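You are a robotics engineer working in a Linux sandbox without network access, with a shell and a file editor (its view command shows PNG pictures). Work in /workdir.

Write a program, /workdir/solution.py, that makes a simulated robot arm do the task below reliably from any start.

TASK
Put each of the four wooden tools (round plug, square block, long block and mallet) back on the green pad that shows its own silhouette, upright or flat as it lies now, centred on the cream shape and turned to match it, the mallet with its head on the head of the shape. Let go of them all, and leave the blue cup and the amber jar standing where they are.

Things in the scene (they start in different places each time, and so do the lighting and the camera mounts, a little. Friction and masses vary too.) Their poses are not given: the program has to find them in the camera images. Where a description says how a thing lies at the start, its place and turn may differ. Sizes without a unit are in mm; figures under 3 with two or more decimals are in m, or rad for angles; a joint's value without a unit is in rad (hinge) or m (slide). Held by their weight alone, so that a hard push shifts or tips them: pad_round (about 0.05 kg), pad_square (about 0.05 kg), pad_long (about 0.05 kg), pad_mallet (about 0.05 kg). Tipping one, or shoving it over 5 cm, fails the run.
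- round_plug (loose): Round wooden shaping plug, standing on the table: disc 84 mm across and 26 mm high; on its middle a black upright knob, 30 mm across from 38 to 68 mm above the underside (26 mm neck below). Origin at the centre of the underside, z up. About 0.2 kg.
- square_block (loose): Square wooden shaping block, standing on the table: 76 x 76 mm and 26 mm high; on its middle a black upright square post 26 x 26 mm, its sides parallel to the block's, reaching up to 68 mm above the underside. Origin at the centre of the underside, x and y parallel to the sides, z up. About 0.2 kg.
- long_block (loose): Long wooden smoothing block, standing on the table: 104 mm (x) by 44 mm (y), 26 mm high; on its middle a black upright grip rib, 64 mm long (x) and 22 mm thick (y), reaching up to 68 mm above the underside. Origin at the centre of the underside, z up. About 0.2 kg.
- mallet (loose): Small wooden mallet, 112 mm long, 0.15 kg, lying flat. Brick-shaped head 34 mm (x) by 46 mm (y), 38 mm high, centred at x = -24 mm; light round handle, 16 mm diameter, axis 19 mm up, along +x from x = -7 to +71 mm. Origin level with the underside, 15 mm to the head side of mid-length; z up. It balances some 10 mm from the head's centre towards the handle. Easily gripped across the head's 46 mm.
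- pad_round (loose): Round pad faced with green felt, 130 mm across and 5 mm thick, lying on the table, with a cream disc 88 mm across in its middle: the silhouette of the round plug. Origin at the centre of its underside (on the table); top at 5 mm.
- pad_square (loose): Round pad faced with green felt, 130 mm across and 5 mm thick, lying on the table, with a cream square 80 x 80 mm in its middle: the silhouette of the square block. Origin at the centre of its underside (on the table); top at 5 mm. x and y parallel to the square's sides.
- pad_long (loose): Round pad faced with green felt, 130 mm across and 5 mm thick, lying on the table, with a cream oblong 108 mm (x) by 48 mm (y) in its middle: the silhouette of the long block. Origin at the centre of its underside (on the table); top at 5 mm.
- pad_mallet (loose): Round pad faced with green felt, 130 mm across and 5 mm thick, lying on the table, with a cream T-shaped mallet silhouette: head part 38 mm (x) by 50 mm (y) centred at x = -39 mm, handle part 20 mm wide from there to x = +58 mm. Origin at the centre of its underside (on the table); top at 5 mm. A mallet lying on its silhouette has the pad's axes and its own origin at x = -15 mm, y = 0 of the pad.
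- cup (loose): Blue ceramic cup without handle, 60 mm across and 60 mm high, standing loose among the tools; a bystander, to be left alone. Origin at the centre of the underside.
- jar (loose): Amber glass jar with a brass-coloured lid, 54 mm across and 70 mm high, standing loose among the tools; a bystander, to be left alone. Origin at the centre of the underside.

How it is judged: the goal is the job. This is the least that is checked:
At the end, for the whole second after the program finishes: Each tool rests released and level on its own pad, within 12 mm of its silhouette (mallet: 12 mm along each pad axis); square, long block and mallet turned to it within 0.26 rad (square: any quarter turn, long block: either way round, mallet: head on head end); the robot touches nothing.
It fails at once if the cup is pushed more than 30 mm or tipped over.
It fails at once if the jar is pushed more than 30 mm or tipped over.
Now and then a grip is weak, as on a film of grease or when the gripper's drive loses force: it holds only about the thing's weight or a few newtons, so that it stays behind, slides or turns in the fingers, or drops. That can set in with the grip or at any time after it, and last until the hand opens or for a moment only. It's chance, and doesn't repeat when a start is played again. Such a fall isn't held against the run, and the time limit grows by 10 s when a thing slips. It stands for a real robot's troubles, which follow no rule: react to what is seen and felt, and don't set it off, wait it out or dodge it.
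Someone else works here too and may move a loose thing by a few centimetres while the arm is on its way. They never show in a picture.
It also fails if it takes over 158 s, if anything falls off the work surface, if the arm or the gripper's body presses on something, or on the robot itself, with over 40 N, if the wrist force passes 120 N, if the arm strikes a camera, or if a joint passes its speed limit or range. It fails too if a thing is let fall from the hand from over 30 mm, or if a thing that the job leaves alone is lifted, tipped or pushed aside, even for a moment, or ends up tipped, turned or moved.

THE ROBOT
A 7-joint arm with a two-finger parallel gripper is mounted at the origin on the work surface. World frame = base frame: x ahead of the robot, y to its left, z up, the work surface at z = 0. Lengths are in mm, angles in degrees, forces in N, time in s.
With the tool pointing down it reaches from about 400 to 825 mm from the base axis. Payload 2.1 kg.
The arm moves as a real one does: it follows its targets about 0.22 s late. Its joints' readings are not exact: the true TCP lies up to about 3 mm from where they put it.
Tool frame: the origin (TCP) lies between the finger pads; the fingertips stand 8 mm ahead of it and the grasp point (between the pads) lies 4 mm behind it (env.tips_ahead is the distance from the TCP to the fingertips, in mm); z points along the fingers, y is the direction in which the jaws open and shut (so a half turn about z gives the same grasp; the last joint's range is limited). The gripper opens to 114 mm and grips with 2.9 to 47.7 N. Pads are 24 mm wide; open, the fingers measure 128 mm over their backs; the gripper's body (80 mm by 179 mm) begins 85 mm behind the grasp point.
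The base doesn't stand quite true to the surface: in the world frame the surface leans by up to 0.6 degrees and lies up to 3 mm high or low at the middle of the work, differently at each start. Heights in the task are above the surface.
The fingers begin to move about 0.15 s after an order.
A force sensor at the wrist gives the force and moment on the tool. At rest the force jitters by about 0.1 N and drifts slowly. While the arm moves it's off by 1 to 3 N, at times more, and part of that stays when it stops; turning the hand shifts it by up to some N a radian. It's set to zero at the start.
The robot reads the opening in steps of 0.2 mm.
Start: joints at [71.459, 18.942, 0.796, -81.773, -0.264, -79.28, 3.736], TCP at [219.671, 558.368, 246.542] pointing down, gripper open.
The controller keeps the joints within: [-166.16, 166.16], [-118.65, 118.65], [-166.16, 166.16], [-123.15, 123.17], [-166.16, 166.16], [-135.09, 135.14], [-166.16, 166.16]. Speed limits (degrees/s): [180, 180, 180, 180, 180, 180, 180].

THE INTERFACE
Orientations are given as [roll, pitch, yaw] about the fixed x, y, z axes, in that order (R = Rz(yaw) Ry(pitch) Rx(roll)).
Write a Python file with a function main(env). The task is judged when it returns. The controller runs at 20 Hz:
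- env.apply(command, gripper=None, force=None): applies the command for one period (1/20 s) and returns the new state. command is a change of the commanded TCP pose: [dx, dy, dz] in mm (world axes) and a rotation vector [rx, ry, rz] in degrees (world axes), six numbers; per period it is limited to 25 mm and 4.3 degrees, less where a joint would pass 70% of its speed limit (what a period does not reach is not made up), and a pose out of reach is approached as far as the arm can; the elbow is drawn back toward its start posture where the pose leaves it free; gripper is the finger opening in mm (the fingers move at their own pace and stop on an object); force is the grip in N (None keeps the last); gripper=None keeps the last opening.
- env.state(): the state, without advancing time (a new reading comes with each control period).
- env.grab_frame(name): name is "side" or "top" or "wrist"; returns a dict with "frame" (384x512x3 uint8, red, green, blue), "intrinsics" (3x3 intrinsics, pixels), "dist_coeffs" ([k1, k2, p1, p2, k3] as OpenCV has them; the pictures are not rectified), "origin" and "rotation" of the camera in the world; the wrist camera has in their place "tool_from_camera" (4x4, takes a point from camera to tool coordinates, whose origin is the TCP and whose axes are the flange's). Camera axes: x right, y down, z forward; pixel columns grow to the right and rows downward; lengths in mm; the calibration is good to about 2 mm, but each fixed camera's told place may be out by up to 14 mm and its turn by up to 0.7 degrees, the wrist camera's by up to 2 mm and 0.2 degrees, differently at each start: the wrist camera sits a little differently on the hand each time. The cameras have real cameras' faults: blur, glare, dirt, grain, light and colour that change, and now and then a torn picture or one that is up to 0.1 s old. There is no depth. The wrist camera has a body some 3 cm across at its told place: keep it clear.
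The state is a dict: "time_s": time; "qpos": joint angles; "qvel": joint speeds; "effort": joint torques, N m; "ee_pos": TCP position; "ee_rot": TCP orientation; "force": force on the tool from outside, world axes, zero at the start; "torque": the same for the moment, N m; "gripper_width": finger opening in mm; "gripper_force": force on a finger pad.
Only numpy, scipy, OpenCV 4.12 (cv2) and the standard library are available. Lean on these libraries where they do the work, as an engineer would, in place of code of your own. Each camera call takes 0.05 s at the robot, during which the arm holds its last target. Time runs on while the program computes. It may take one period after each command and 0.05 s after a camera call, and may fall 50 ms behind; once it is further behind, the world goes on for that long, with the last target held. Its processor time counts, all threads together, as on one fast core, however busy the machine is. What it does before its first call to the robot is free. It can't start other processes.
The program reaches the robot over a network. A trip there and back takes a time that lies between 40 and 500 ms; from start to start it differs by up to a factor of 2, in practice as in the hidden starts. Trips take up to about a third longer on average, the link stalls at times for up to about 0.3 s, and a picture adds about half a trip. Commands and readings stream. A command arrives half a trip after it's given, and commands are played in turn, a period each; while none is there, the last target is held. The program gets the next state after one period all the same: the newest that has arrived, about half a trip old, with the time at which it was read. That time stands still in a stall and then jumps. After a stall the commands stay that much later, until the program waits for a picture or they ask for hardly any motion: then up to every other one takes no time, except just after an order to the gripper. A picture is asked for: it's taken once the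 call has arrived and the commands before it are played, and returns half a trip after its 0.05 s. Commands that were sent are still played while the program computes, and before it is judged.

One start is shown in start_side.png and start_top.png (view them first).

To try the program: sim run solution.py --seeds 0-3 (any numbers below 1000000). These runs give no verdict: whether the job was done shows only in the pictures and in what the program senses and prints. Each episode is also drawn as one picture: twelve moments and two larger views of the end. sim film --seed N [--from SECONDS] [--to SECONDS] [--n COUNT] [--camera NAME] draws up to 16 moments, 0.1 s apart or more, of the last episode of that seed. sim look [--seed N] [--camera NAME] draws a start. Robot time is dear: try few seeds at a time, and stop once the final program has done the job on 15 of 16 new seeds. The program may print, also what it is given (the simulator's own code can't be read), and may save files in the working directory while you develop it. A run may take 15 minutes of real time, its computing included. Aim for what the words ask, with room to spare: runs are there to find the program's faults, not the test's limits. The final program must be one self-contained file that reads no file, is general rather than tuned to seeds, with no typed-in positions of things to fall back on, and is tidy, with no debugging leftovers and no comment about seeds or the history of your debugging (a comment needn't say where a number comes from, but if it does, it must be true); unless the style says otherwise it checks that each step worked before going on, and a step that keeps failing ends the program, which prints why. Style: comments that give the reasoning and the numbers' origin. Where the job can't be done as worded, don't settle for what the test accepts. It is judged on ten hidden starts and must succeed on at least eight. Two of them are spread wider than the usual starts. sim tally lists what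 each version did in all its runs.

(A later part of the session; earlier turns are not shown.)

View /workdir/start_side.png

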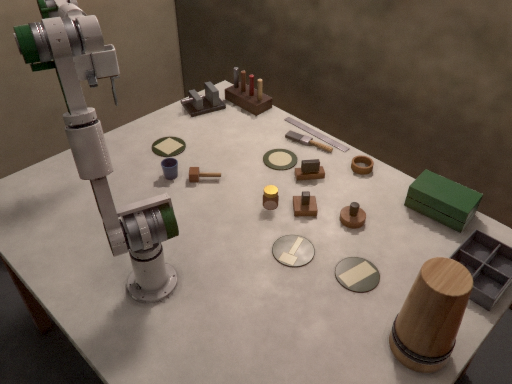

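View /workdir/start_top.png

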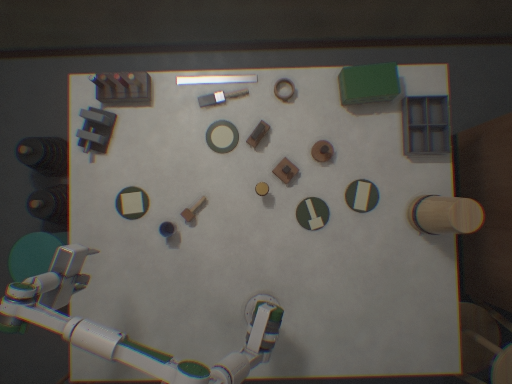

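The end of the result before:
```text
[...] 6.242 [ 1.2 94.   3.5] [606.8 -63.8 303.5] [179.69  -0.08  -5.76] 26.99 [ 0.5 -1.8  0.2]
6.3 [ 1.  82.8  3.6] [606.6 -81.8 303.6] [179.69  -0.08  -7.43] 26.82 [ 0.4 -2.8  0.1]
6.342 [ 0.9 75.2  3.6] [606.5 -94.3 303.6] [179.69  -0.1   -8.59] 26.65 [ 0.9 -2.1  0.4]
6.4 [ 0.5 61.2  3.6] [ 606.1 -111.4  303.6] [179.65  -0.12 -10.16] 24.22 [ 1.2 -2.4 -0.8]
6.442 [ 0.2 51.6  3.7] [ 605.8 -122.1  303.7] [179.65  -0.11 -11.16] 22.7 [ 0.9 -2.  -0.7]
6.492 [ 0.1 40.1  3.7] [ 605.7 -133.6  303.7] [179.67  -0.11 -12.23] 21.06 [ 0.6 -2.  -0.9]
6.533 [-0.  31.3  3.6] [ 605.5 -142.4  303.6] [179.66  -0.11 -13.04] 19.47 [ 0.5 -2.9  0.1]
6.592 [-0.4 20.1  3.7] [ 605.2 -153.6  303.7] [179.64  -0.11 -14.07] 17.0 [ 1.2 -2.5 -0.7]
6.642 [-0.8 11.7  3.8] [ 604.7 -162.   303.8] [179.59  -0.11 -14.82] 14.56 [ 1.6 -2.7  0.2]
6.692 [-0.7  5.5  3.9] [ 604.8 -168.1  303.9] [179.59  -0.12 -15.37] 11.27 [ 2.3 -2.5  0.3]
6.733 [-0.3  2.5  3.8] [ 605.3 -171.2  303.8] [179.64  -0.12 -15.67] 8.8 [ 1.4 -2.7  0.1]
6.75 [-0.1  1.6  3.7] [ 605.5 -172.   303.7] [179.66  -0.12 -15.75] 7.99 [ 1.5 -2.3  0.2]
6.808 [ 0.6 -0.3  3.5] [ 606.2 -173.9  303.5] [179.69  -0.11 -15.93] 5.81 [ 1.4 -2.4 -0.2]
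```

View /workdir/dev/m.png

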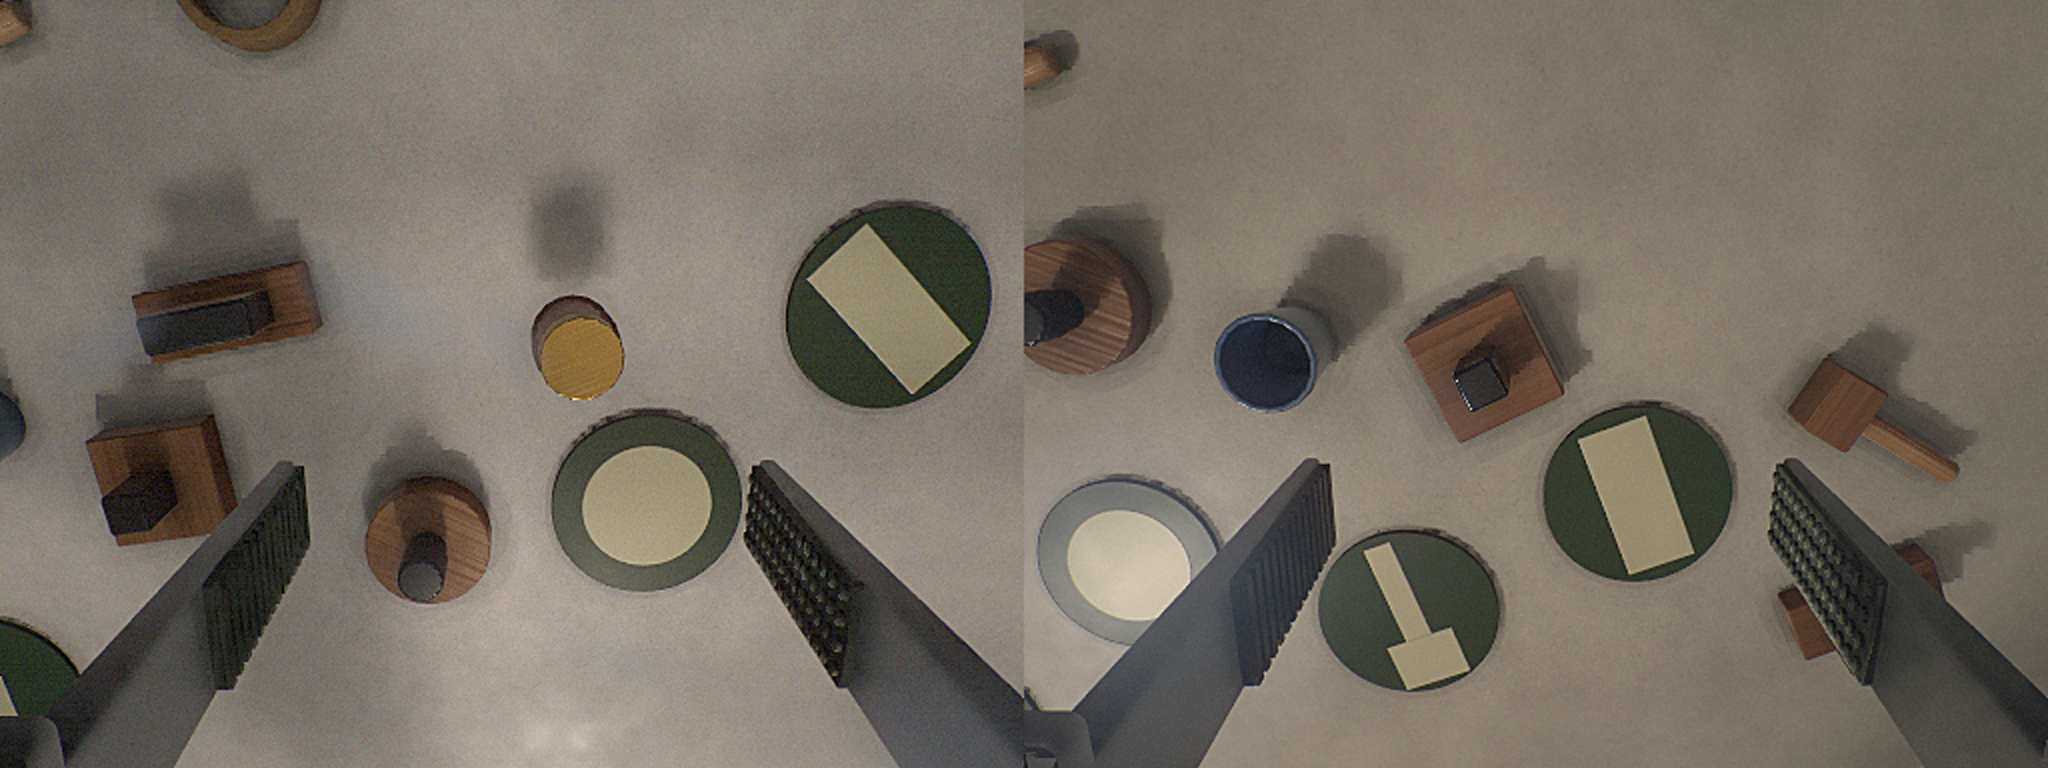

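```bash
cd /workdir; cat > dev/geo.py <<'E'
import numpy as np,pickle,glob,cv2
from scipy.spatial.transform import Rotation as Rot
from scipy.optimize import least_squares
np.set_printoptions(suppress=True,precision=1,linewidth=200)
f=sorted(glob.glob('dev/data/s_*'))[0]
p,l=pickle.load(open(f,'rb'))
def T(ax,a,t):
    M=np.eye(4);M[:3,:3]=Rot.from_euler(ax,a,degrees=True).as_matrix();M[:3,3]=t;return M
def fk(q,x,sg):
    return T('z',q[0],[0,0,0])@T('y',q[1],[0,0,x[0]])@T('z',q[2],[0,0,0])@T('y',-q[3],[x[4],0,x[1]])@T('z',q[4],[x[5],0,0])@T('y',-q[5],[0,0,x[2]])@T('z',q[6],[0,0,x[3]])
S=[s for s,c in l[::4]]
r=least_squares(lambda x:np.r_[np.concatenate([fk(s['qpos'],x,1)[:3,3]-s['ee_pos'] for s in S]),x[4:]*.1],[280,420,400,300,0,0]);print(r.x,np.abs(r.fun).max())
print(Rot.from_matrix(fk(S[-1]['qpos'],r.x,1)[:3,:3]).as_euler('xyz',degrees=True),S[-1]['ee_rot'])
p=pickle.load(open('dev/data/p_1799223339875.pkl','rb'))
cv2.imwrite('dev/m.png',cv2.resize(np.hstack([p['top'][0]['frame'],p['side'][0]['frame']]),None,fx=2,fy=2)[...,::-1])
def ray(f,u,v):
    d=Rot.from_euler('xyz',f['rotation'],degrees=True).apply(np.linalg.solve(f['intrinsics'],[u,v,1]));return f['origin'],d
def at(f,u,v,z):
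    o,d=ray(f,u,v);return o+d*(z-o[2])/d[2]
for z in (200,250,300,350): print(z,at(p['top'][0],467,215,z),at(p['side'][0],446,275,z))
for uv in [(410,215),(132,203),(222,136),(312,213),(285,89)]: print(at(p['top'][0],*uv,0))
E
python3 dev/geo.py
```

```text
[2103.8  160.6  479.1 1808.7   91.1   83.6] 47.79265411684261
[-179.7    0.1  134. ] [179.7  -0.1 -46. ]
200 [ 388.5 -699.   200. ] [ 396.8 -656.3  200. ]
250 [ 388.5 -671.1  250. ] [ 350.5 -667.2  250. ]
300 [ 388.4 -643.2  300. ] [ 304.2 -678.1  300. ]
350 [ 388.3 -615.2  350. ] [ 258. -689.  350.]
[ 391.7 -593.6    0. ]
[451.6 470.5   0. ]
[707.5 122.9   0. ]
[ 404.2 -219.7    0. ]
[ 890.8 -125.4    0. ]
```

```bash
cd /workdir; cat > solution.py <<'E'
"""Put four wooden tools back on the pads that show their silhouettes.

All measuring is done with the wrist camera, whose place is known far better than the
fixed cameras'. A thing is located by fitting the outline of its 3-D model to colour
edges in the picture. After a survey of the table, each tool goes through

    look -> grip -> look in the hand -> carry -> look at the pad -> touch down -> look

and whatever that last look finds out of place is simply picked up again.

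Lengths are in mm, angles in degrees, poses are 4x4 matrices (world from thing).
"""
from collections import namedtuple

import cv2
import numpy as np
from scipy import ndimage, sparse
from scipy.sparse.csgraph import dijkstra
from scipy.spatial import ConvexHull
from scipy.spatial.transform import Rotation

cv2.setNumThreads(1)  # All threads' time is charged, so more of them gain nothing.


# ---------------------------------------------------------------------------- geometry

def wrap(angle, period=360.0):
    return (angle + period / 2) % period - period / 2


def make_pose(position, rpy):
    pose = np.eye(4)
    pose[:3, :3] = Rotation.from_euler("xyz", rpy, degrees=True).as_matrix()
    pose[:3, 3] = position
    return pose


def turn(yaw):
    return make_pose([0, 0, 0], [0, 0, yaw])


def transform(pose, points):
    return np.asarray(points, float) @ pose[:3, :3].T + pose[:3, 3]


def yaw_of(pose):
    return np.degrees(np.arctan2(pose[1, 0], pose[0, 0]))


def tilt_of(pose):
    return np.degrees(np.arccos(np.clip(pose[2, 2], -1, 1)))


def bearing(point):
    """Direction of a point as seen from the robot's base."""
    return np.degrees(np.arctan2(point[1], point[0]))


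def heading(yaw):
    return np.array([np.cos(np.radians(yaw)), np.sin(np.radians(yaw))])


def distance(a, b):
    """Distance between two poses in the plane of the table."""
    return np.linalg.norm(a[:2, 3] - b[:2, 3])


# ------------------------------------------------------------------------------ models

def box(x0, x1, width, z0, z1):
    return np.array([[x, y, z] for x in (x0, x1) for y in (-width / 2, width / 2)
                     for z in (z0, z1)], float)


def cylinder(diameter, z0, z1):
    return np.array([[*(heading(a) * diameter / 2), z] for a in range(0, 360, 10)
                     for z in (z0, z1)])


# A material's edge is looked for in a mix of (log R, log G, log B) that is higher on the
# material than on anything beside it. Most of the weight is on hue, which shadows keep.
MATERIALS = {
    "wood": (0.87, -1.13, -0.13),    # redder, and darker than table and cream
    "black": (-1.13, 0.87, -0.13),   # less red than wood, and darker
    "felt": (-1.2, 0.8, -0.2),       # greener and darker than the table
    "cream": (0.3, 0.2, 0.0),        # brighter than felt
    "blue": (-0.9, -0.1, 0.6),
    "amber": (0.55, -0.1, -0.75),
}

# parts: (material, corners of a convex solid), bottom to top: a later material hides an
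# earlier one. symmetry: the smallest turn that changes nothing (0 for round things).
# radius: of the footprint, about the origin. All sizes are the task's.
Model = namedtuple("Model", "parts symmetry radius")
FELT = ("felt", cylinder(130, 0, 5))
PAD_TOP = 5.0
MODELS = {
    "round_plug": Model([("wood", cylinder(84, 0, 26)), ("black", cylinder(26, 26, 38)),
                         ("black", cylinder(30, 38, 68))], 0, 42),
    "square_block": Model([("wood", box(-38, 38, 76, 0, 26)),
                           ("black", box(-13, 13, 26, 26, 68))], 90, 54),
    "long_block": Model([("wood", box(-52, 52, 44, 0, 26)),
                         ("black", box(-32, 32, 22, 26, 68))], 180, 57),
    "mallet": Model([("wood", box(-41, -7, 46, 0, 38)),
                     ("wood", cylinder(16, -9, 71)[:, ::-1] + [0, 0, 19])], 360, 71),
    "pad_round": Model([FELT, ("cream", cylinder(88, 5, 5))], 0, 65),
    "pad_square": Model([FELT, ("cream", box(-40, 40, 80, 5, 5))], 90, 65),
    "pad_long": Model([FELT, ("cream", box(-54, 54, 48, 5, 5))], 180, 65),
    "pad_mallet": Model([FELT, ("cream", box(-58, -20, 50, 5, 5)),
                         ("cream", box(-30, 58, 20, 5, 5))], 360, 65),
    "cup": Model([("blue", cylinder(60, 0, 60))], 0, 30),
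    "jar": Model([("amber", cylinder(54, 0, 70))], 0, 27),
}
BARE_PAD = Model([FELT], 0, 65)

# pad: its name. seat: x of the tool's origin on the pad. grip: the TCP in the tool's
# frame. width: between the jaws when gripped. opening: on the way in and out.
# The three handles are gripped with the fingertips (8 ahead of the TCP) 10 above the wood.
# The mallet is gripped with the tips 9 above the table, and with its balance point
# (x = -14) between the pads, so that its weight doesn't turn it in a weak grip.
Tool = namedtuple("Tool", "pad seat grip width opening")
TOOLS = {
    "round_plug": Tool("pad_round", 0, (0, 0, 44), 30, 70),
    "square_block": Tool("pad_square", 0, (0, 0, 44), 26, 66),
    "long_block": Tool("pad_long", 0, (0, 0, 44), 22, 62),
    "mallet": Tool("pad_mallet", -15, (-17, 0, 17), 46, 78),
}
PADS = [tool.pad for tool in TOOLS.values()]
BYSTANDERS = ["cup", "jar"]


# -------------------------------------------------------------------------- perception

class View:
    """One wrist picture, undistorted, with the pose it was taken from."""

    def __init__(self, shot, state):
        self.K = np.asarray(shot["intrinsics"], float)
        self.hand = make_pose(state["ee_pos"], state["ee_rot"])
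        self.camera = self.hand @ np.asarray(shot["tool_from_camera"], float)
        self.P = self.K @ np.linalg.inv(self.camera)[:3]
        image = cv2.undistort(shot["frame"], self.K, np.asarray(shot["dist_coeffs"], float))
        image = cv2.GaussianBlur(image.astype(np.float32), (0, 0), 0.7)
        # The table fills most of a picture: dividing by the median takes out exposure and
        # tint. The added 0.15 keeps the logarithm from blowing up the grain in dark spots.
        table = np.median(image[::4, ::4].reshape(-1, 3), axis=0) + 1
        self.log = np.log(image / table + np.float32(0.15))
        self.gradients = {}
        # Pixels that say nothing: the border, and the fingers (24 wide, thickening towards
        # the body; drawn a little generously).
        self.blind = np.ones(image.shape[:2], np.uint8)
        self.blind[4:-4, 4:-4] = 0
        for side in (-1, 1):
            finger = [[x, side * (state["gripper_width"] / 2 + y), z] for x in (-14, 14)
                      for y, z in ((-2, 9), (9, 9), (-2, -90), (24, -90))]
            self.paint(self.blind, transform(self.hand, finger))

    def project(self, points):
        uvw = points @ self.P[:, :3].T + self.P[:, 3]
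        return uvw[..., :2] / np.maximum(uvw[..., 2:], 1.0)

    def paint(self, mask, corners):
        hull = cv2.convexHull(np.rint(self.project(corners)).astype(np.int32))
        cv2.fillConvexPoly(mask, hull, 1)

    def hidden_by(self, things):
        """The blind pixels, plus those covered by the given (model, pose) pairs."""
        mask = np.zeros_like(self.blind)
        for model, pose in things:
            for _, corners in model.parts:
                self.paint(mask, transform(pose, corners))
        return cv2.dilate(mask, np.ones((3, 3), np.uint8)) | self.blind

    def channel(self, material):
        return self.log @ np.float32(MATERIALS[material])

    def gradient(self, material, blur):
        """Gradient per pixel of a material's channel, as an image of (x, y) vectors."""
        if (material, blur) not in self.gradients:
            smooth = cv2.GaussianBlur(self.channel(material), (0, 0), blur)
            self.gradients[material, blur] = np.dstack(
                [cv2.Sobel(smooth, cv2.CV_32F, dx, 1 - dx, scale=0.125) for dx in (1, 0)])
        return self.gradients[material, blur]


def pixel_index(image, u, v):
    """Flat index of the nearest pixel; outside the picture, that of a (blind) border one."""
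    rows, columns = image.shape[:2]
    return (np.clip(v + 0.5, 0, rows - 1).astype(np.int32) * columns
            + np.clip(u + 0.5, 0, columns - 1).astype(np.int32))


def outline(view, model, pose, spacing):
    """A thing's visible outline: {material: (world points, outward picture normals)}."""
    shapes = []
    for material, corners in model.parts:
        points = transform(pose, corners)
        pixels = view.project(points)
        ring = cv2.convexHull(pixels.astype(np.float32), returnPoints=False).ravel()
        ring = np.append(ring, ring[0])
        sides = np.diff(pixels[ring], axis=0)
        lengths = np.linalg.norm(sides, axis=1) + 1e-9
        normals = sides[:, ::-1] * [1, -1] / lengths[:, None]
        shapes.append((material, points[ring], pixels[ring[:-1]], normals, lengths))
    found = {}
    for i, (material, ring, _, normals, lengths) in enumerate(shapes):
        ends = np.cumsum(lengths)
        count = int(np.clip(ends[-1] / spacing, 4, 200))
        along = (np.arange(count) + 0.5) * ends[-1] / count
        side = np.searchsorted(ends, along)
        back = ((ends[side] - along) / lengths[side])[:, None]
        points, normals = ring[side] * back + ring[side + 1] * (1 - back), normals[side]
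        just_outside = view.project(points) + normals
        seen = np.ones(count, bool)
        for j, (other, _, corners, other_normals, _) in enumerate(shapes):
            if j > i or (j < i and other == material):
                limits = (corners * other_normals).sum(axis=1)
                seen &= (just_outside @ other_normals.T > limits).any(axis=1)
        found.setdefault(material, []).append((points[seen], normals[seen]))
    return {material: tuple(np.vstack(column) for column in zip(*pieces))
            for material, pieces in found.items()}


def match_scores(view, model, pose, shifts, hidden):
    """How well the outline runs along picture edges (about 0 to 1) for each world shift.

    Only an edge's direction counts, not its strength, so light and glare matter little.
    A hidden point counts 0.3: less than a confirmed one, more than a refuted one.
    """
    scores = []
    moved = (shifts @ view.P[:, :3].T).astype(np.float32)
    for material, (points, normals) in outline(view, model, pose, 7).items():
        uvw = (points @ view.P[:, :3].T + view.P[:, 3]).astype(np.float32)
        u, v, w = (uvw[None, :, k] + moved[:, None, k] for k in range(3))
        w = np.maximum(w, 1)
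        index = pixel_index(hidden, u / w, v / w)
        g = view.gradient(material, 1.5).reshape(-1, 2).take(index, axis=0)
        gx, gy, (nx, ny) = g[..., 0], g[..., 1], normals.T.astype(np.float32)
        fall = np.maximum(-(gx * nx + gy * ny), 0)
        agreement = fall * fall / (gx * gx + gy * gy + np.float32(0.02 ** 2))
        agreement[hidden.take(index) > 0] = 0.3
        scores.append(agreement.mean(axis=1))
    return np.mean(scores, axis=0)


def search(view, model, pose, reach, hidden, step=3.0):
    """The best pose within `reach` of the given one, at any turn."""
    ticks = np.arange(-reach, reach + 1, step)
    shifts = np.array([[x, y, 0] for x in ticks for y in ticks if np.hypot(x, y) <= reach])
    best_score, best = -1, None
    # Half a 7.5 degree step moves the farthest corner 4 mm, which the fit takes up.
    for yaw in np.arange(0, max(model.symmetry, 1), 7.5):
        turned = pose @ turn(yaw)
        scores = match_scores(view, model, turned, shifts, hidden)
        if scores.max() > best_score:
            best_score, best = scores.max(), turned
            best[:3, 3] += shifts[scores.argmax()]
    return best, best_score


def find_edges(view, model, pose, hidden, reach):
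    """Per material: outline points in view, normals, pixels from each to the picture's
    edge, whether there is such an edge, and the share of the outline that is in view."""
    steps = np.arange(-reach - 1, reach + 1.25, 0.5)
    for material, (points, normals) in outline(view, model, pose, 3).items():
        pixels = view.project(points)
        seen = hidden.take(pixel_index(hidden, *pixels.T)) == 0
        if not seen.any():
            yield points[seen], normals[seen], np.zeros(0), np.zeros(0, bool), 0.0
            continue
        points, normals, pixels = points[seen], normals[seen], pixels[seen]
        probes = (pixels[:, None] + steps[:, None] * normals[:, None]).astype(np.float32)
        g = cv2.remap(view.gradient(material, 0.7), probes, None, cv2.INTER_LINEAR)
        fall = -(g * normals[:, None]).sum(axis=2)
        peak = (fall[:, 1:-1] >= fall[:, :-2]) & (fall[:, 1:-1] > fall[:, 2:])
        nearness = np.exp(-0.5 * (steps[1:-1] / reach) ** 2)
        best = (fall[:, 1:-1] * peak * nearness).argmax(axis=1) + 1
        rows = np.arange(len(points))
        a, b, c = (fall[rows, best + k] for k in (-1, 0, 1))
        vertex = np.clip(0.5 * (a - c) / np.minimum(a - 2 * b + c, -1e-6), -0.5, 0.5)
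        # A real edge is stronger than grain and runs within 30 degrees of the model's.
        real = (peak[rows, best - 1] & (b > 0.02)
                & (b > 0.87 * np.linalg.norm(g[rows, best], axis=1)))
        yield points, normals, steps[best] + 0.5 * vertex, real, seen.mean()


# quality: share of the outline in view that lies on a picture edge. seen: share in view.
Fit = namedtuple("Fit", "pose quality seen")
# How far a pose may be from its first guess: (x, y, z, roll, pitch, yaw), the thing's axes.
RESTING = (30, 30, 2.5, 0.3, 0.3, 20)
HEIGHT_UNKNOWN = (30, 30, 8, 0.3, 0.3, 20)
FALLEN = (30, 30, 4, 4, 4, 20)


def fit(sightings, model, guess, spread):
    """Refine a pose against one or more (view, hidden pixels) by robust Gauss-Newton."""
    stiffness = np.diag(1 / np.r_[spread[:3], np.radians(spread[3:])] ** 2)
    pose, total = guess.copy(), np.zeros(6)
    for reach in (6, 5, 3, 2, 2):
        lhs, rhs = stiffness.copy(), -stiffness @ total
        for view, hidden in sightings:
            for points, normals, offsets, real, _ in find_edges(view, model, pose, hidden, reach):
                depth = points @ view.P[2, :3] + view.P[2, 3]
                along = (view.project(points) * normals).sum(axis=1)
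                slope = (normals @ view.P[:2, :3] - along[:, None] * view.P[2, :3]) / depth[:, None]
                jacobian = np.hstack([slope @ pose[:3, :3],
                                      np.cross(points - pose[:3, 3], slope) @ pose[:3, :3]])
                # Neighbouring points err alike, so each is trusted to 2 pixels only.
                weights = real / (1 + (2 * offsets / reach) ** 2) / 2.0 ** 2
                lhs += jacobian.T @ (jacobian * weights[:, None])
                rhs += jacobian.T @ (weights * offsets)
        change = np.linalg.solve(lhs, rhs)
        total += change
        pose = pose @ make_pose(change[:3], np.degrees(change[3:]))
    view, hidden = sightings[0]
    checks = [((real & (abs(offsets) < 1.5)).sum() / (len(real) + 1), seen)
              for _, _, offsets, real, seen in find_edges(view, model, pose, hidden, 2)]
    quality = np.average([q for q, _ in checks], weights=[min(s, 0.3) + 1e-6 for _, s in checks])
    return Fit(pose, quality, np.mean([s for _, s in checks]))


def candidates(view):
    """Spots in a picture where things may be: (names it could be, x, y, how sure of x, y)."""
    x, y = np.meshgrid(*(np.arange(c - 400, c + 400, 4.0) for c in view.hand[:2, 3]))
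    ground = np.dstack([x, y, np.zeros_like(x)])
    index = pixel_index(view.blind, *np.moveaxis(view.project(ground), 2, 0))
    # The arm's reach with a margin: nothing beyond it can belong to the job.
    inside = (view.blind.take(index) == 0) & (abs(np.hypot(x, y) - 600) < 250)

    def peaks(values, floor, most):
        values = np.where(inside, values, 0)
        top = (values == ndimage.maximum_filter(values, 15)) & (values > floor)
        return ground[top][np.argsort(-values[top])[:most], :2]

    rims = np.zeros_like(x)
    nadir = make_pose([*view.hand[:2, 3], 0], [0, 0, 0])
    rims[inside] = match_scores(view, BARE_PAD, nadir, ground[inside] - nadir[:3, 3], view.blind)
    spots = [(PADS, xy, 6) for xy in peaks(rims, 0.4, 5)]
    # Wood, amber and blue stand out by hue. Blobs are mapped at half a thing's height.
    index = pixel_index(view.blind, *np.moveaxis(view.project(ground + [0, 0, 28]), 2, 0))
    for names, hue, most in ((list(TOOLS), (1, -1, 0), 6), (["jar"], (0.5, 0.2, -0.7), 6),
                             (["cup"], (-0.7, 0, 0.7), 2)):
        values = np.clip(view.log @ np.float32(hue), 0, 0.25) * (view.blind == 0)
        blobs = cv2.GaussianBlur(values.take(index), (0, 0), 6)
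        spots += [(names, xy, 30) for xy in peaks(blobs, 0.03, most)]
    return spots


def detect(view, wanted):
    """Every plausible (name, fit) in a picture, with nothing known beforehand."""
    found = []
    for names, xy, reach in candidates(view):
        for name in (n for n in names if n in wanted):
            start = make_pose([*xy, 0], [0, 0, 0])
            pose, score = search(view, MODELS[name], start, reach, view.blind, step=4.0)
            if score > 0.35:
                found.append((name, fit([(view, view.blind)], MODELS[name], pose, HEIGHT_UNKNOWN)))
    return found
E
cat > dev/t1.py <<'E'
import sys; sys.path.insert(0,'/workdir')
from solution import *
import pickle,glob,time
def draw(im,v,m,pose,col,k=2):
    for mat,(p,n) in outline(v,m,pose,3).items():
        for u in v.project(p): cv2.circle(im,tuple(np.rint((u+.5)*k-.5).astype(int)),1,col,-1)
def base(f,v,k=2):
    im=cv2.resize(cv2.undistort(f['frame'],v.K,f['dist_coeffs']),None,fx=k,fy=k,interpolation=cv2.INTER_CUBIC)
    cs,_=cv2.findContours(cv2.resize(v.blind,None,fx=k,fy=k,interpolation=0),cv2.RETR_LIST,cv2.CHAIN_APPROX_SIMPLE); cv2.drawContours(im,cs,-1,(255,255,0),1)
    return im
if __name__=='__main__':
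  for j,fn in enumerate(sorted(glob.glob('dev/data/s_*'))):
    p,l=pickle.load(open(fn,'rb')); ims=[]
    for n,f,a,b in p[2:]:
        t=time.time(); v=View(f,b); r=detect(v,MODELS); print('--',j,round(time.time()-t,2))
        im=base(f,v)
        for name,ft in sorted(r,key=lambda x:-x[1].quality):
            if ft.quality>.5: print(f'{name:13s} q{ft.quality:.2f} s{ft.seen:.2f}',np.round(ft.pose[:3,3],1),round(wrap(yaw_of(ft.pose),MODELS[name].symmetry or 360),1))
            if ft.quality>.7: draw(im,v,MODELS[name],ft.pose,(255,0,255))
        ims.append(im)
    cv2.imwrite(f'dev/d{j}.png',np.vstack([np.hstack(ims[:2]),np.hstack(ims[2:])])[...,::-1])
E
python3 dev/t1.py
```

View /workdir/dev/d2.png

```text
-- 0 1.1
round_plug    q0.98 s1.00 [347.8 230.5  -7.1] 2.0
jar           q0.84 s1.00 [504.7 414.8 -16.4] -1.6
long_block    q0.61 s0.54 [529.4 162.1  -5.1] -66.9
-- 0 1.96
pad_long      q0.98 s1.00 [ 6.619e+02 -2.480e+01 -1.000e-01] 38.8
pad_square    q0.98 s1.00 [645.1 181.4   3.6] 12.2
round_plug    q0.96 s0.90 [339.4 235.9  -8.2] -0.3
pad_mallet    q0.96 s1.00 [422.5 112.5   0.5] -3.7
long_block    q0.90 s1.00 [524.  165.3  -4.9] -66.7
jar           q0.89 s0.82 [494.6 424.6 -13.1] 0.4
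mallet        q0.86 s0.79 [ 575.2 -127.2  -10.6] 136.4
pad_round     q0.60 s1.00 [645.2 181.3   2.3] -3.5
pad_mallet    q0.59 s1.00 [662.  -25.4  -1.7] 38.8
pad_long      q0.59 s1.00 [4.223e+02 1.123e+02 1.000e-01] -4.7
jar           q0.57 s0.26 [ 8.238e+02 -8.040e+01  6.000e-01] -1.0
pad_long      q0.53 s1.00 [645.2 181.3   2.8] -50.6
-- 0 1.92
pad_long      q0.98 s1.00 [658.8 -24.7   2.9] 39.0
pad_round     q0.98 s0.69 [ 429.8 -387.6   -1.3] 1.5
mallet        q0.93 s1.00 [ 573.5 -119.7   -3.1] 136.9
square_block  q0.89 s0.81 [ 356.2 -260.    -8.7] 9.0
mallet        q0.72 s0.44 [516.4 132.8   4. ] -156.9
jar           q0.70 s0.48 [ 5.272e+02  1.429e+02 -5.000e-01] -0.3
jar           q0.65 s0.45 [810.4 -92.8  -1.2] 2.9
long_block    q0.62 s0.55 [530.6 148.8  -0.8] -66.4
pad_square    q0.62 s0.66 [ 429.5 -388.    -2.4] 37.7
cup           q0.59 s1.00 [ 481.7 -162.5   -8.8] 1.3
pad_mallet    q0.58 s1.00 [658.8 -24.5   1.5] -140.2
round_plug    q0.51 s0.82 [ 354.6 -261.7  -10.7] -1.9
-- 0 1.06
pad_round     q0.98 s1.00 [ 427.7 -386.4    2. ] -0.5
mallet        q0.94 s0.55 [ 572.6 -114.    -3.5] 138.2
square_block  q0.88 s1.00 [ 356.8 -252.8   -8.2] 8.9
pad_square    q0.58 s1.00 [ 427.8 -386.6    2. ] 29.8
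round_plug    q0.52 s1.00 [ 357.4 -254.    -7.8] 3.9
-- 1 0.94
pad_square    q0.98 s1.00 [477.5 456.    2.5] 0.1
pad_mallet    q0.96 s0.73 [442.2 276.1   3. ] -6.0
mallet        q0.90 s1.00 [316.  337.4  -3.5] -49.2
mallet        q0.88 s0.19 [529.   98.8  -0.6] 171.7
pad_long      q0.64 s0.72 [442.3 276.    2.5] -5.8
pad_round     q0.62 s1.00 [477.7 455.9   1. ] 2.5
jar           q0.57 s0.18 [5.604e+02 9.250e+01 3.000e-01] -0.0
cup           q0.56 s0.28 [3.112e+02 7.770e+02 6.000e-01] -2.5
pad_long      q0.53 s1.00 [477.6 455.9   1.4] -29.6
-- 1 1.16
pad_mallet    q0.95 s0.64 [440.2 274.3   4.3] -6.2
pad_square    q0.95 s0.64 [474.1 454.6   1.7] -0.3
long_block    q0.92 s1.00 [661.9  -6.6  -7.6] 84.9
cup           q0.86 s1.00 [634.6 183.7  -9.7] -7.3
square_block  q0.83 s1.00 [565.   76.8  -9.9] -7.4
pad_round     q0.61 s0.65 [4.736e+02 4.556e+02 1.000e-01] -2.1
round_plug    q0.55 s1.00 [569.3  79.2  -5.4] 0.8
jar           q0.54 s0.26 [ 8.306e+02 -7.130e+01  4.000e-01] 1.6
pad_long      q0.54 s0.62 [440.3 274.3   4.1] -23.5
-- 1 1.6
pad_long      q0.98 s1.00 [ 542.5 -405.1    1.3] 29.7
pad_round     q0.94 s0.92 [ 456.  -224.8    6. ] 3.5
round_plug    q0.94 s1.00 [472.1 -75.1  -5.1] 3.0
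square_block  q0.83 s0.75 [563.3  83.4  -8. ] -7.5
jar           q0.80 s1.00 [ 579.5 -206.7  -19.6] 0.7
long_block    q0.79 s1.00 [658.2  -1.   -9.1] 85.1
pad_mallet    q0.60 s1.00 [ 542.1 -405.9   -0.7] 29.6
mallet        q0.58 s0.62 [559.3  66.6  -2.4] 170.8
pad_square    q0.52 s0.91 [ 457.2 -224.8    7.6] -45.0
pad_square    q0.50 s1.00 [ 5.422e+02 -4.056e+02  1.000e-01] -1.1
-- 1 0.84
pad_long      q0.97 s1.00 [ 539.2 -403.6    1.4] 29.7
jar           q0.70 s0.89 [ 582.4 -192.8  -17.9] -0.3
pad_mallet    q0.60 s1.00 [ 5.393e+02 -4.034e+02  2.000e-01] -149.9
-- 2 0.83
pad_square    q0.98 s0.98 [425.  341.5  -3.7] 39.4
pad_round     q0.97 s0.49 [519.8 156.1  -2. ] -1.1
jar           q0.72 s1.00 [476.6 460.  -21.2] -1.9
pad_round     q0.66 s0.98 [424.8 340.7  -5.6] -2.0
pad_square    q0.56 s0.48 [519.6 156.2  -2.1] -17.4
pad_long      q0.50 s0.98 [424.9 340.9  -5. ] -7.1
pad_mallet    q0.50 s0.98 [424.9 340.9  -5.1] 173.3
-- 2 1.13
pad_round     q0.99 s1.00 [518.1 152.1  -1.6] -0.9
pad_mallet    q0.98 s0.83 [426.5 -25.4  -2. ] 4.3
round_plug    q0.91 s1.00 [697.7 100.7 -10.1] 2.5
square_block  q0.79 s0.84 [ 590.5 -138.2   -6.6] 9.9
pad_square    q0.61 s1.00 [518.1 151.9  -1.9] 7.4
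pad_long      q0.60 s0.80 [426.8 -25.4  -1.6] 4.6
cup           q0.52 s1.00 [635.2 -21.4 -10.1] 0.3
pad_square    q0.51 s0.79 [426.2 -25.9  -2.8] -22.8
-- 2 1.59
pad_long      q0.97 s1.00 [ 466.5 -206.5   -1. ] 4.7
pad_round     q0.95 s0.48 [516.3 145.    3.7] 1.9
pad_mallet    q0.94 s1.00 [423.5 -26.7  -1.3] 4.1
mallet        q0.93 s1.00 [ 480.5 -363.5   -7.3] -136.8
round_plug    q0.92 s0.65 [694.2 102.9  -6. ] 1.7
square_block  q0.83 s1.00 [ 584.2 -133.5  -13.8] 10.1
cup           q0.73 s1.00 [631.  -14.5 -14.7] 3.3
pad_square    q0.67 s0.49 [516.6 146.3   1.9] -30.5
pad_mallet    q0.59 s1.00 [ 465.7 -206.8   -2.9] -174.7
pad_long      q0.58 s1.00 [423.6 -27.1  -1.5] 2.6
pad_mallet    q0.58 s0.46 [517.2 143.9   4.3] 134.8
round_plug    q0.54 s1.00 [ 590.3 -137.    -2.6] 6.0
-- 2 0.92
mallet        q0.88 s1.00 [ 479.6 -357.7   -7.6] -137.1
square_block  q0.82 s0.53 [ 584.7 -131.5   -5.7] 10.5
long_block    q0.82 s1.00 [ 344.4 -335.5   -7.6] -81.8
mallet        q0.58 s0.52 [ 5.854e+02 -1.330e+02 -3.000e-01] 13.0
round_plug    q0.52 s0.50 [ 584.4 -131.3   -4.1] -3.3
-- 3 0.8
pad_mallet    q0.96 s0.83 [391.1 269.6  -4.7] -8.1
mallet        q0.82 s1.00 [610.4 288.2  -9.2] -155.3
jar           q0.68 s1.00 [326.6 379.1 -19.9] 1.6
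pad_long      q0.63 s0.81 [391.  269.6  -5.2] -7.6
-- 3 0.98
pad_mallet    q0.97 s0.56 [386.9 267.4  -7.5] -7.9
pad_square    q0.94 s0.78 [539.   17.3  -1.5] -1.3
mallet        q0.91 s1.00 [606.  289.1  -8.9] -156.0
long_block    q0.79 s1.00 [698.5 107.5  -8.5] -59.9
pad_round     q0.61 s0.77 [539.1  17.2  -2.1] -0.9
mallet        q0.59 s1.00 [7.056e+02 1.249e+02 6.000e-01] -60.7
pad_long      q0.57 s0.55 [389.6 267.9  -3.2] -4.6
cup           q0.56 s1.00 [699.5 -22.4 -11.8] -4.8
pad_long      q0.51 s0.79 [539.2  17.4  -1.8] -63.1
-- 3 1.31
pad_round     q0.98 s1.00 [ 417.7 -180.7   -1.1] -1.6
pad_long      q0.98 s0.86 [ 4.555e+02 -3.783e+02  1.000e-01] 24.5
long_block    q0.86 s0.69 [694.2 109.8  -5.6] -60.6
square_block  q0.84 s1.00 [ 563.7 -266.4  -10.4] -12.5
pad_mallet    q0.63 s0.86 [ 455.3 -379.1   -2. ] -155.1
pad_square    q0.61 s1.00 [ 4.186e+02 -1.808e+02 -2.000e-01] -8.4
jar           q0.61 s0.22 [ 5.141e+02 -4.947e+02  5.000e-01] 2.0
mallet        q0.58 s0.21 [ 8.485e+02  1.170e+01 -1.000e-01] -82.1
cup           q0.56 s1.00 [695.6 -16.1  -9.4] -4.5
pad_mallet    q0.52 s1.00 [ 418.4 -180.8   -0.8] 164.3
-- 3 1.13
round_plug    q0.98 s1.00 [ 508.  -507.9   -5.8] -0.3
pad_long      q0.97 s1.00 [ 451.1 -376.8   -4.4] 24.5
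pad_round     q0.95 s0.47 [ 412.5 -178.    -5.6] 0.2
square_block  q0.85 s1.00 [ 563.3 -259.6  -11.1] -12.2
pad_square    q0.60 s0.47 [ 412.9 -178.3   -5.2] -25.9
pad_mallet    q0.59 s1.00 [ 451.2 -376.4   -6. ] 23.8
pad_mallet    q0.52 s0.45 [ 413.4 -179.    -4.1] 69.1
pad_square    q0.52 s1.00 [ 451.1 -376.6   -5.6] -36.4
round_plug    q0.52 s1.00 [ 564.5 -255.7  -18.6] -2.0
pad_long      q0.50 s0.46 [ 413.4 -178.9   -4.2] 61.6
```

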